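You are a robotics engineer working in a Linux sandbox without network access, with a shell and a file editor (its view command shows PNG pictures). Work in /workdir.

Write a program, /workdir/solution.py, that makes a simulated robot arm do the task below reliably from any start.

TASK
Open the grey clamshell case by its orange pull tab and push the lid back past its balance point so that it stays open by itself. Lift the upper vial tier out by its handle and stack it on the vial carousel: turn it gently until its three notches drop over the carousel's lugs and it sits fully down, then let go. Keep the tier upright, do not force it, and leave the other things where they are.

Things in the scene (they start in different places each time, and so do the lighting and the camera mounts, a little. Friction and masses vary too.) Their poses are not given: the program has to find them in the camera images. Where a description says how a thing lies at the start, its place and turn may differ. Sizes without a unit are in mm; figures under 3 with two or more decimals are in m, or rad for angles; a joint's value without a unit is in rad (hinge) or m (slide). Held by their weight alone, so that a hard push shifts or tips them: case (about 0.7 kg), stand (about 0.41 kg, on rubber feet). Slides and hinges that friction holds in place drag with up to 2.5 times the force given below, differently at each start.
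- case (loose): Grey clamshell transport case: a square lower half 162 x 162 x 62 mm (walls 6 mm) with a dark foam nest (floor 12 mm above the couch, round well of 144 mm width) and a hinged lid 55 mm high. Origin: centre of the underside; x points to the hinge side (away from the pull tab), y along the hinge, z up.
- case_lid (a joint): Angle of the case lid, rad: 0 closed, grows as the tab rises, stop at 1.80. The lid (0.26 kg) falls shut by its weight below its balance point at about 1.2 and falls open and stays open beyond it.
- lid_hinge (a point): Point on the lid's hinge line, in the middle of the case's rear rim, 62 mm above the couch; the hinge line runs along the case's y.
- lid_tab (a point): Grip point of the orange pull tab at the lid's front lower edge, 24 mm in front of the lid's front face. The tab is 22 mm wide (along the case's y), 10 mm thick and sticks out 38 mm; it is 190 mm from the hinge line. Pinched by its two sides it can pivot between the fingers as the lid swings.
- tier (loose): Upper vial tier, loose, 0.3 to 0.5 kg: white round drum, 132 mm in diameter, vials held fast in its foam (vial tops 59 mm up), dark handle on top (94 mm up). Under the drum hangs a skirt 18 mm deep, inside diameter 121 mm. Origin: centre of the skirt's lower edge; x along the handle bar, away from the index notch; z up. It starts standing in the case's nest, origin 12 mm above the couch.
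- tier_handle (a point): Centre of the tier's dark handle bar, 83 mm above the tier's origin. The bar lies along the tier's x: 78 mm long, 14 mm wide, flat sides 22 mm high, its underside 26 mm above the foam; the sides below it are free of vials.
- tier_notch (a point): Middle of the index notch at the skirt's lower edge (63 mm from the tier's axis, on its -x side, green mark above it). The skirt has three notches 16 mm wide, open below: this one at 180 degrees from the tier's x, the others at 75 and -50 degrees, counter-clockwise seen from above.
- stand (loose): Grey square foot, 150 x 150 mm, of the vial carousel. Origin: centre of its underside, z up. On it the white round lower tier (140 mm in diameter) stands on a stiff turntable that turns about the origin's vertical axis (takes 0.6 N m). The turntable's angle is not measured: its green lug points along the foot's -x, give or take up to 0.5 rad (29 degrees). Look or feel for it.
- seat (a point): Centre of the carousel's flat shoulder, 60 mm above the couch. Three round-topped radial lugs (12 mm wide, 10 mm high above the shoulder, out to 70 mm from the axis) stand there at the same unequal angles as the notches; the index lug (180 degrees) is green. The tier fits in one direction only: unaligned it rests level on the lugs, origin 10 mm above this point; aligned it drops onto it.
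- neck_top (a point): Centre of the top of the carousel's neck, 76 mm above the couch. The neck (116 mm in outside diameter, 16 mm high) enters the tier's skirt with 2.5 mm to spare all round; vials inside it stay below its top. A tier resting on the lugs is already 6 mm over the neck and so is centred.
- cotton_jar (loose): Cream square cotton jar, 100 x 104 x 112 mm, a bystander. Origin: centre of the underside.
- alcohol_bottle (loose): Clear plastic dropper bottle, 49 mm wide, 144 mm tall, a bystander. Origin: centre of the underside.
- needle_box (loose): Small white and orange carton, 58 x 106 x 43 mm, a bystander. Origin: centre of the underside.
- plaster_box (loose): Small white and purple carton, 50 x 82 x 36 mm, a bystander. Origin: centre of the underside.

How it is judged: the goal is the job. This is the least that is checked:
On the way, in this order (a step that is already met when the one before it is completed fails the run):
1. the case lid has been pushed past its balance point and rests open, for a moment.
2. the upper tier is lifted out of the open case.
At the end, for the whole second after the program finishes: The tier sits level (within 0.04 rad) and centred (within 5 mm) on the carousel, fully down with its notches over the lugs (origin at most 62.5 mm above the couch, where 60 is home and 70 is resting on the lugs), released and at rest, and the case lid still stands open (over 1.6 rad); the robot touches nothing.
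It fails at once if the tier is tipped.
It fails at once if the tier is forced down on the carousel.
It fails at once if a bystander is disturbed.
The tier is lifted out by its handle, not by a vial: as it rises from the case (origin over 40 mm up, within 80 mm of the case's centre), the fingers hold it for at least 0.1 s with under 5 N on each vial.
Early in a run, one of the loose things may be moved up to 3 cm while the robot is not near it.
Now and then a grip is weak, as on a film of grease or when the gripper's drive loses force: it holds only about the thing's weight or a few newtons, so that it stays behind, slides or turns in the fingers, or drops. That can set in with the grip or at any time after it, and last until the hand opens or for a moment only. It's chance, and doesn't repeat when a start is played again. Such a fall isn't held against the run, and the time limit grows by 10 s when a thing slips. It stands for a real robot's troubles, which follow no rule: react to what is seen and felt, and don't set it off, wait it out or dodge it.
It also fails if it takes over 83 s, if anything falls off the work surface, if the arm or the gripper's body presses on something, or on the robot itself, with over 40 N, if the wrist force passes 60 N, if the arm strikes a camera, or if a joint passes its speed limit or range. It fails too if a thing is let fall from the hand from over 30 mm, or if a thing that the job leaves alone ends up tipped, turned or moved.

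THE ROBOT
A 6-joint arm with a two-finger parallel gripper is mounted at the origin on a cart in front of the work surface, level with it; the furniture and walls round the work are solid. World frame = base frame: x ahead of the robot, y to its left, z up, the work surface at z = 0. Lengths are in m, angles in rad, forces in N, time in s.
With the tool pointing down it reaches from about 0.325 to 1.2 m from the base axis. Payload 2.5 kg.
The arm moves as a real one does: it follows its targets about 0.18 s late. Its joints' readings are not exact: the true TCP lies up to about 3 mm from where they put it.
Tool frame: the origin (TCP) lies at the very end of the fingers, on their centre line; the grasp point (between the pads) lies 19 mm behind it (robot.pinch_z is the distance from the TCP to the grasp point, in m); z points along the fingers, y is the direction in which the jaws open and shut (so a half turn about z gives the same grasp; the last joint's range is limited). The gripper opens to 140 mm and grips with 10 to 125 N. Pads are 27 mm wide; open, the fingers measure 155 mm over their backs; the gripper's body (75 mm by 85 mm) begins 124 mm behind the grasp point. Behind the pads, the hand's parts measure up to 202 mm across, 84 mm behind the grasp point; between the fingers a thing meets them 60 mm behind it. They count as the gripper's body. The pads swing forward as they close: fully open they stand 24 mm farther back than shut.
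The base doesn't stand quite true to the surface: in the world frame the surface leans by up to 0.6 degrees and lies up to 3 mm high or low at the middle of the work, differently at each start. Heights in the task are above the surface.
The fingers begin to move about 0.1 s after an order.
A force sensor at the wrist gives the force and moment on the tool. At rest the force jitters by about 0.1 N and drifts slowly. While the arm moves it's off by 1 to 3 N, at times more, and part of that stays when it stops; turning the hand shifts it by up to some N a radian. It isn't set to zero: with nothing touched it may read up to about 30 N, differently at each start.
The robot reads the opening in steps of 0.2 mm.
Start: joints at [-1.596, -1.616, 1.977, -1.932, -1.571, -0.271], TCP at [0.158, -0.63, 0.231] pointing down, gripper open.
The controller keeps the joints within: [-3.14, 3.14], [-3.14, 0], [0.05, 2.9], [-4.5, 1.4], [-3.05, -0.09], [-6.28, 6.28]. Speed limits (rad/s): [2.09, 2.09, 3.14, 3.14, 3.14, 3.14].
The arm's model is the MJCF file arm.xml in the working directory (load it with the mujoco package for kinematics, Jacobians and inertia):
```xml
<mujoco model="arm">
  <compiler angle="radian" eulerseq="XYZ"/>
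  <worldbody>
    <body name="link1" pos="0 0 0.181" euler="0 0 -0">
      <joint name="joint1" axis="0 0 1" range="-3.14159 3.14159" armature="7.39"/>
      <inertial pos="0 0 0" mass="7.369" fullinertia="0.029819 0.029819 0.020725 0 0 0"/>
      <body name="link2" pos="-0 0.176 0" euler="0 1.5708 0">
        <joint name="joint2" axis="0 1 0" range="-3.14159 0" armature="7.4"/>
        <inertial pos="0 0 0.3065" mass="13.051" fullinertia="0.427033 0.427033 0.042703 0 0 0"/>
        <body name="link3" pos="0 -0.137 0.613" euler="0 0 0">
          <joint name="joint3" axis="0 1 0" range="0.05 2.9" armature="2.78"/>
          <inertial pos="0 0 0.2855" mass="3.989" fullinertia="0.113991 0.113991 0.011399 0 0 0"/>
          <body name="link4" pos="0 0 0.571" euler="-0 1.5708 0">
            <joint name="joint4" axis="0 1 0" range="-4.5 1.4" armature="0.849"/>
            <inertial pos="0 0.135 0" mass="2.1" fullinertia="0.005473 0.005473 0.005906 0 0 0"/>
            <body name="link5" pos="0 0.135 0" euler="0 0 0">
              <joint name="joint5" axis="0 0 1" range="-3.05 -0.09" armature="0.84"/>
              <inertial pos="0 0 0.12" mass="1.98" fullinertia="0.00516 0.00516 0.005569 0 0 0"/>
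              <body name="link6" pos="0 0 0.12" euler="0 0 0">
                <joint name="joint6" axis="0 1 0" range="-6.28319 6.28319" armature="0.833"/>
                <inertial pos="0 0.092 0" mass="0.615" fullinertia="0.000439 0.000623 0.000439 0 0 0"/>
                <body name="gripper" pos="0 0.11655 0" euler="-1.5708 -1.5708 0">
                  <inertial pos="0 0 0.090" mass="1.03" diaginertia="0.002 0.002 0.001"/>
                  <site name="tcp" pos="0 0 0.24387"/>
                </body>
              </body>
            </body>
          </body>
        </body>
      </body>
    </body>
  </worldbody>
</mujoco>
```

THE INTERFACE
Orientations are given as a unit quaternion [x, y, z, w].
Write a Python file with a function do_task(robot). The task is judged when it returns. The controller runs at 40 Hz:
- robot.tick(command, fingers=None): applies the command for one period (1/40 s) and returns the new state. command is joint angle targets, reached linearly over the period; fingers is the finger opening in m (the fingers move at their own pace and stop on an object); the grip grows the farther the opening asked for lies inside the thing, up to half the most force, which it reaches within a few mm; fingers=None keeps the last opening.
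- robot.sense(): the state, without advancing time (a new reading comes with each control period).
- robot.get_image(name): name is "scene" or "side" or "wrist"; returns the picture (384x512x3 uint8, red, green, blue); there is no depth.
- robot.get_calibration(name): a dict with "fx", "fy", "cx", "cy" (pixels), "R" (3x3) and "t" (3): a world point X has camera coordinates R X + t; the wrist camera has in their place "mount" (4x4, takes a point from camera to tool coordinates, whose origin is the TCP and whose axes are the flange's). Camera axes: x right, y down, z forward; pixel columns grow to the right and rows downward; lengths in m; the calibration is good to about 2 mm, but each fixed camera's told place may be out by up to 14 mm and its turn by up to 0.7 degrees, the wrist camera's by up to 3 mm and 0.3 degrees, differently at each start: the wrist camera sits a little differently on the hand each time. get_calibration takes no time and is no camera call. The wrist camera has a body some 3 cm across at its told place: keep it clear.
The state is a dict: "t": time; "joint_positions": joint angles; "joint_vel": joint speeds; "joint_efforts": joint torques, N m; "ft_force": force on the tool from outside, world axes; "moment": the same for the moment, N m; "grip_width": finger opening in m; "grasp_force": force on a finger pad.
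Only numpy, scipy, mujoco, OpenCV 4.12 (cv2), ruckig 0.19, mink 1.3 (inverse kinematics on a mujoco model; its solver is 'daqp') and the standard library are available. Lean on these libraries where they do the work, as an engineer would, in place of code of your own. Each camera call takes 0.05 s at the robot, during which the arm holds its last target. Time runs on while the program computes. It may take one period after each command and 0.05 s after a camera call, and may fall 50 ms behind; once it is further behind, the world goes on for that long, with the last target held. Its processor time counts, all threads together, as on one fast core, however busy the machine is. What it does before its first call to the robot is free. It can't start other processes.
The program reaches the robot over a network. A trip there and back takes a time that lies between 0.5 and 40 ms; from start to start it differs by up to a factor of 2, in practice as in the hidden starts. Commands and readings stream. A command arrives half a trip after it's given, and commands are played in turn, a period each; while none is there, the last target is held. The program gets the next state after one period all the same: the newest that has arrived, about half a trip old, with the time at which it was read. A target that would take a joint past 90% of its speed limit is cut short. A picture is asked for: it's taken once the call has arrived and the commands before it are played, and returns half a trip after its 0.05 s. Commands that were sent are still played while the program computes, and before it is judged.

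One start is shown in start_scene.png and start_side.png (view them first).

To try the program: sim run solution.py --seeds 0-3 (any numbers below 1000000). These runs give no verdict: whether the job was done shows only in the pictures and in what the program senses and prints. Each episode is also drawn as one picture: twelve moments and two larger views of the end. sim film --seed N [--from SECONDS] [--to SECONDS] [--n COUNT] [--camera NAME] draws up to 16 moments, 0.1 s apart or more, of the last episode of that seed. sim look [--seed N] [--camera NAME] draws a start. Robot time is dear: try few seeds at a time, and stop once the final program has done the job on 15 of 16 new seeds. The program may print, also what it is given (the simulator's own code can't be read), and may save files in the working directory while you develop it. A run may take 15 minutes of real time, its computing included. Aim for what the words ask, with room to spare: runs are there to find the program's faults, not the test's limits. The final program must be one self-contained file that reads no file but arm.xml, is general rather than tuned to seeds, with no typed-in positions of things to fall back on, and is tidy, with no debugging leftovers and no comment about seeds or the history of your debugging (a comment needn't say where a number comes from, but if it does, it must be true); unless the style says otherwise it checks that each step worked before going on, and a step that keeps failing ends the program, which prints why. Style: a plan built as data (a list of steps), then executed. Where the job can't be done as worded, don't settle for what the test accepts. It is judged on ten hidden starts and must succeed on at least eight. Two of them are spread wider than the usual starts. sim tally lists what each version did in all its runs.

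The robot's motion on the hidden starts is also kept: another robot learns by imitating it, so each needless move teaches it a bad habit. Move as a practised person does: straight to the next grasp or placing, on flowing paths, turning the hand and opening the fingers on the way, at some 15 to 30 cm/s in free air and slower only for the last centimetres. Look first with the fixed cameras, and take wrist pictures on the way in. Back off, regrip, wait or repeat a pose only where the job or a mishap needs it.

View /workdir/start_scene.png

View /workdir/start_side.png

```bash
cd /workdir; ls -la; sim --help; sim run --help; sim look --help; sim film --help; nproc; python --version
```

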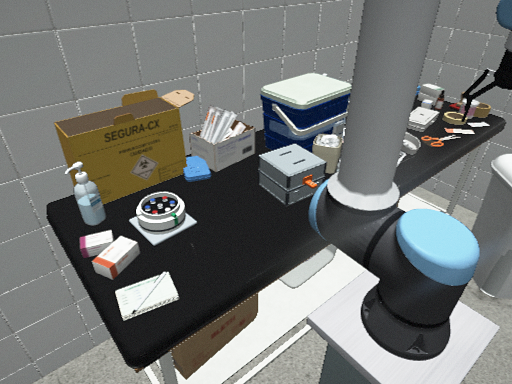

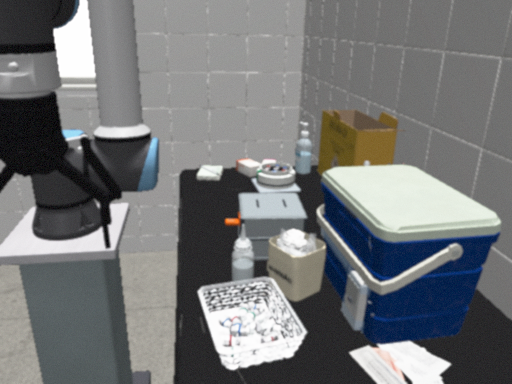

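```text
total 680
drwxr-xr-x  3 agent agent   4096 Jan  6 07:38 .
drwxr-xr-x 23 root  root    4096 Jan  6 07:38 ..
-rw-r--r--  1 agent agent   1916 Jan  1  1970 arm.xml
drwxr-xr-x  2 agent agent   4096 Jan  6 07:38 pics
-rw-r--r--  1 agent agent 351024 Jan  1  1970 start_scene.png
-rw-r--r--  1 agent agent 324634 Jan  1  1970 start_side.png
usage: sim [-h] {run,look,film,tally} ...

positional arguments:
  {run,look,film,tally}

options:
  -h, --help            show this help message and exit
usage: sim run [-h] [--seeds SEEDS] [--film] program

positional arguments:
  program

options:
  -h, --help     show this help message and exit
  --seeds SEEDS
  --film
usage: sim look [-h] [--seed SEED] [--camera CAMERA]

options:
  -h, --help       show this help message and exit
  --seed SEED
  --camera CAMERA
usage: sim film [-h] [--seed SEED] [--from START] [--to STOP] [--n N]
                [--camera CAMERA]

options:
  -h, --help       show this help message and exit
  --seed SEED
  --from START
  --to STOP
  --n N
  --camera CAMERA
4
Python 3.13.15
```

```bash
cd /workdir; for s in 0 1 2 3 4 5; do sim look --seed $s; done; sim look --seed 0 --camera wrist; ls pics; sim tally
```

```text
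picture: /workdir/pics/look_1.png
picture: /workdir/pics/look_2.png
picture: /workdir/pics/look_3.png
picture: /workdir/pics/look_4.png
picture: /workdir/pics/look_5.png
picture: /workdir/pics/look_6.png
picture: /workdir/pics/look_7.png
look_1.png
look_2.png
look_3.png
look_4.png
look_5.png
look_6.png
look_7.png
no runs yet
```

```bash
cd /workdir; python -c "
import cv2,numpy as np
ims=[cv2.imread(f'pics/look_{i}.png') for i in range(1,8)]
print([i.shape for i in ims])
cv2.imwrite('m.png',np.vstack([np.hstack(ims[0:3]),np.hstack(ims[3:6])]))
"
```

View /workdir/m.png

View /workdir/pics/look_7.png

```text
[(384, 512, 3), (384, 512, 3), (384, 512, 3), (384, 512, 3), (384, 512, 3), (384, 512, 3), (384, 512, 3)]
```

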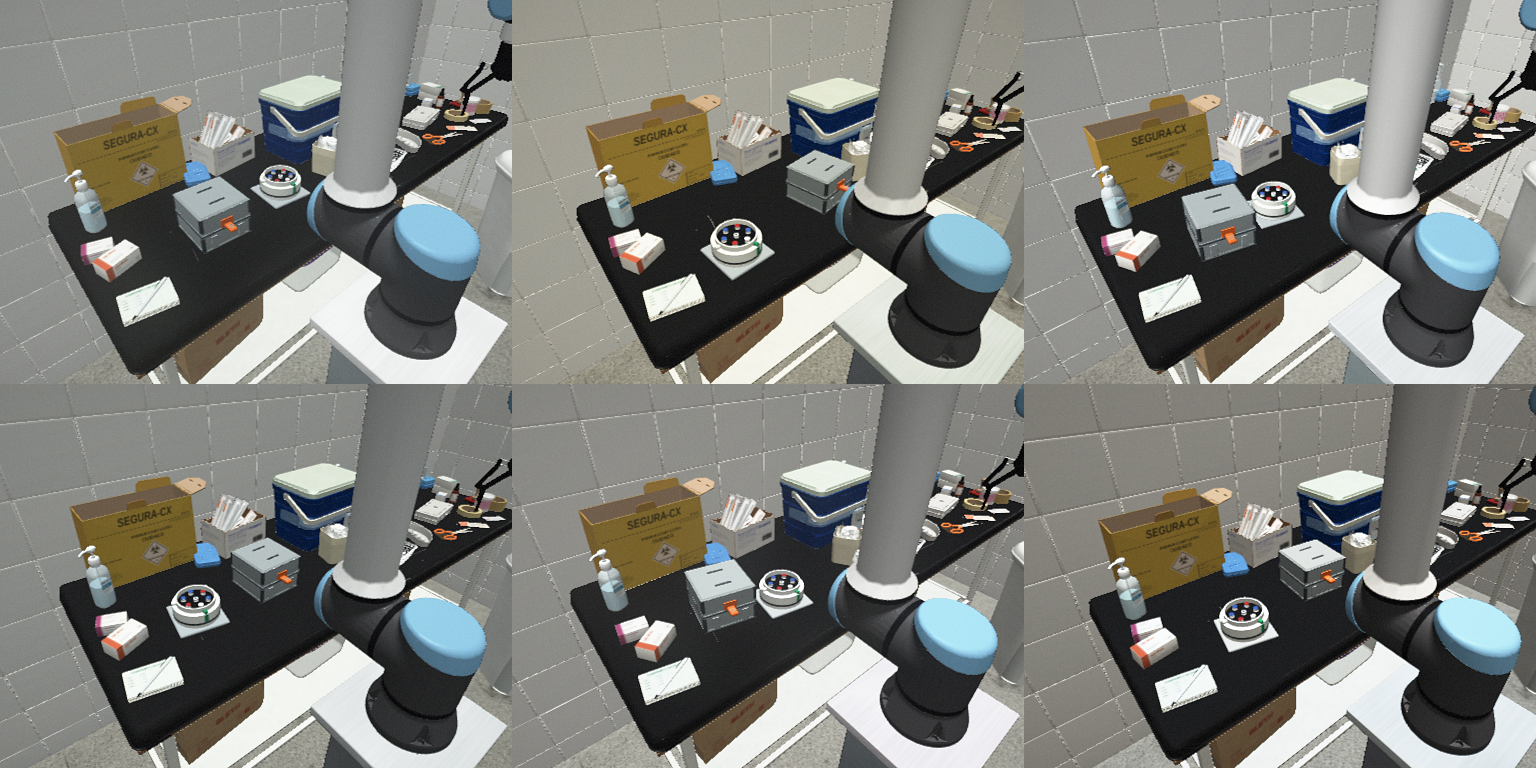

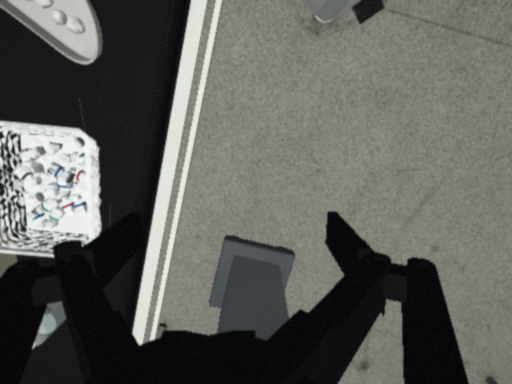

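```bash
cd /workdir; mkdir -p dev data; cat > dev/probe.py <<'E'
import numpy as np, pickle, time, os
def do_task(robot):
    np.set_printoptions(precision=4,suppress=True)
    print([a for a in dir(robot) if not a.startswith('_')], robot.pinch_z)
    s=robot.sense(); print(s)
    d={}
    for n in ('scene','side','wrist'):
        c=robot.get_calibration(n); print(n,c)
        if 'R' in c: print('pos',-np.array(c['R']).T@np.array(c['t']))
        d[n]=(robot.get_image(n),c)
    print(robot.sense()['t'], os.getcwd())
    pickle.dump(d,open('data/start_%d.pkl'%(time.time()*1000),'wb'))
E
sim run dev/probe.py --seeds 0-1; ls data pics
```

```text
seed 0: ran (1.47 s)
  peaks (forces smoothed over 0.04 s; joint_speed as a share of its limit): {'wrist_N': 0.03, 'joint_speed': 0.0}
  printed:
    ['MotionError', 'get_calibration', 'get_image', 'pinch_z', 'sense', 'tick'] 0.0188
    {'t': 0.0, 'joint_positions': array([-1.596 , -1.6163,  1.9774, -1.9319, -1.5708, -0.271 ]), 'joint_vel': array([ 0.0012, -0.0006, -0.0013, -0.0018, -0.0004, -0.0003]), 'joint_efforts': array([ -0.1603, -40.008 , -44.7211,  -4.2663,  -0.0007,   0.0026]), 'ft_force': array([  4.3256,   8.1293, -13.6048]), 'moment': array([ 0.2788, -0.0168,  0.0791]), 'grasp_force': 0.0, 'grip_width': 0.14007999999999998}
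    scene {'fx': 351.56897337132006, 'fy': 351.56897337132006, 'cx': 256.94833032596085, 'cy': 194.35394920830478, 'R': array([[-0.6496, -0.7597, -0.0287],
           [-0.4204,  0.3904, -0.819 ],
           [ 0.6334, -0.52  , -0.573 ]]), 't': array([0.3288, 0.2802, 0.7963])}
    pos [-0.173   0.5546  0.6952]
    side {'fx': 430.9776979171626, 'fy': 430.9776979171626, 'cx': 256.66289392541205, 'cy': 191.60453634583357, 'R': array([[ 0.9838, -0.177 , -0.029 ],
           [-0.0879, -0.3346, -0.9383],
           [ 0.1564,  0.9256, -0.3447]]), 't': array([-0.5103,  0.1302,  1.2493])}
    pos [ 0.3181 -1.2031  0.538 ]
    wrist {'fx': 277.48292477467504, 'fy': 277.48292477467504, 'cx': 254.5877069740812, 'cy': 187.7703285884164, 'mount': array([[ 0.0006, -0.9735, -0.2289,  0.0771],
           [ 1.    ,  0.0005,  0.0005,  0.0162],
           [-0.0003, -0.2289,  0.9735, -0.2238],
           [ 0.    ,  0.    ,  0.    ,  1.    ]])}
    0.1667 /workdir
seed 1: ran (1.47 s)
  peaks (forces smoothed over 0.04 s; joint_speed as a share of its limit): {'wrist_N': 0.02, 'joint_speed': 0.0}
  printed:
    ['MotionError', 'get_calibration', 'get_image', 'pinch_z', 'sense', 'tick'] 0.0188
    {'t': 0.0, 'joint_positions': array([-1.596 , -1.6163,  1.9774, -1.9319, -1.5708, -0.271 ]), 'joint_vel': array([-0.0003,  0.0004, -0.0013, -0.0004,  0.0028,  0.0015]), 'joint_efforts': array([  0.3766, -40.5191, -44.6057,  -4.2503,   0.025 ,   0.0058]), 'ft_force': array([ 1.1596, -7.8814, -3.5117]), 'moment': array([ 0.022 , -0.0054,  0.0268]), 'grasp_force': 0.0, 'grip_width': 0.14007999999999998}
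    scene {'fx': 351.56897337132006, 'fy': 351.56897337132006, 'cx': 256.94833032596085, 'cy': 194.35394920830478, 'R': array([[-0.613 , -0.7901, -0.0027],
           [-0.4492,  0.3513, -0.8214],
           [ 0.65  , -0.5023, -0.5703]]), 't': array([0.3691, 0.2965, 0.7804])}
    pos [-0.1478  0.5795  0.6896]
    side {'fx': 430.9776979171626, 'fy': 430.9776979171626, 'cx': 256.66289392541205, 'cy': 191.60453634583357, 'R': array([[ 0.986 , -0.1653, -0.0212],
           [-0.0832, -0.3781, -0.922 ],
           [ 0.1444,  0.9109, -0.3865]]), 't': array([-0.5213,  0.1004,  1.2596])}
    pos [ 0.3405 -1.1956  0.5684]
    wrist {'fx': 277.48292477467504, 'fy': 277.48292477467504, 'cx': 254.5877069740812, 'cy': 187.7703285884164, 'mount': array([[ 0.0006, -0.9735, -0.2289,  0.0771],
           [ 1.    ,  0.0005,  0.0005,  0.0162],
           [-0.0003, -0.2289,  0.9735, -0.2238],
           [ 0.    ,  0.    ,  0.    ,  1.    ]])}
    0.1667 /workdir
2 run
data:
start_1799221191982.pkl
start_1799221192015.pkl

pics:
look_1.png
look_2.png
look_3.png
look_4.png
look_5.png
look_6.png
look_7.png
```

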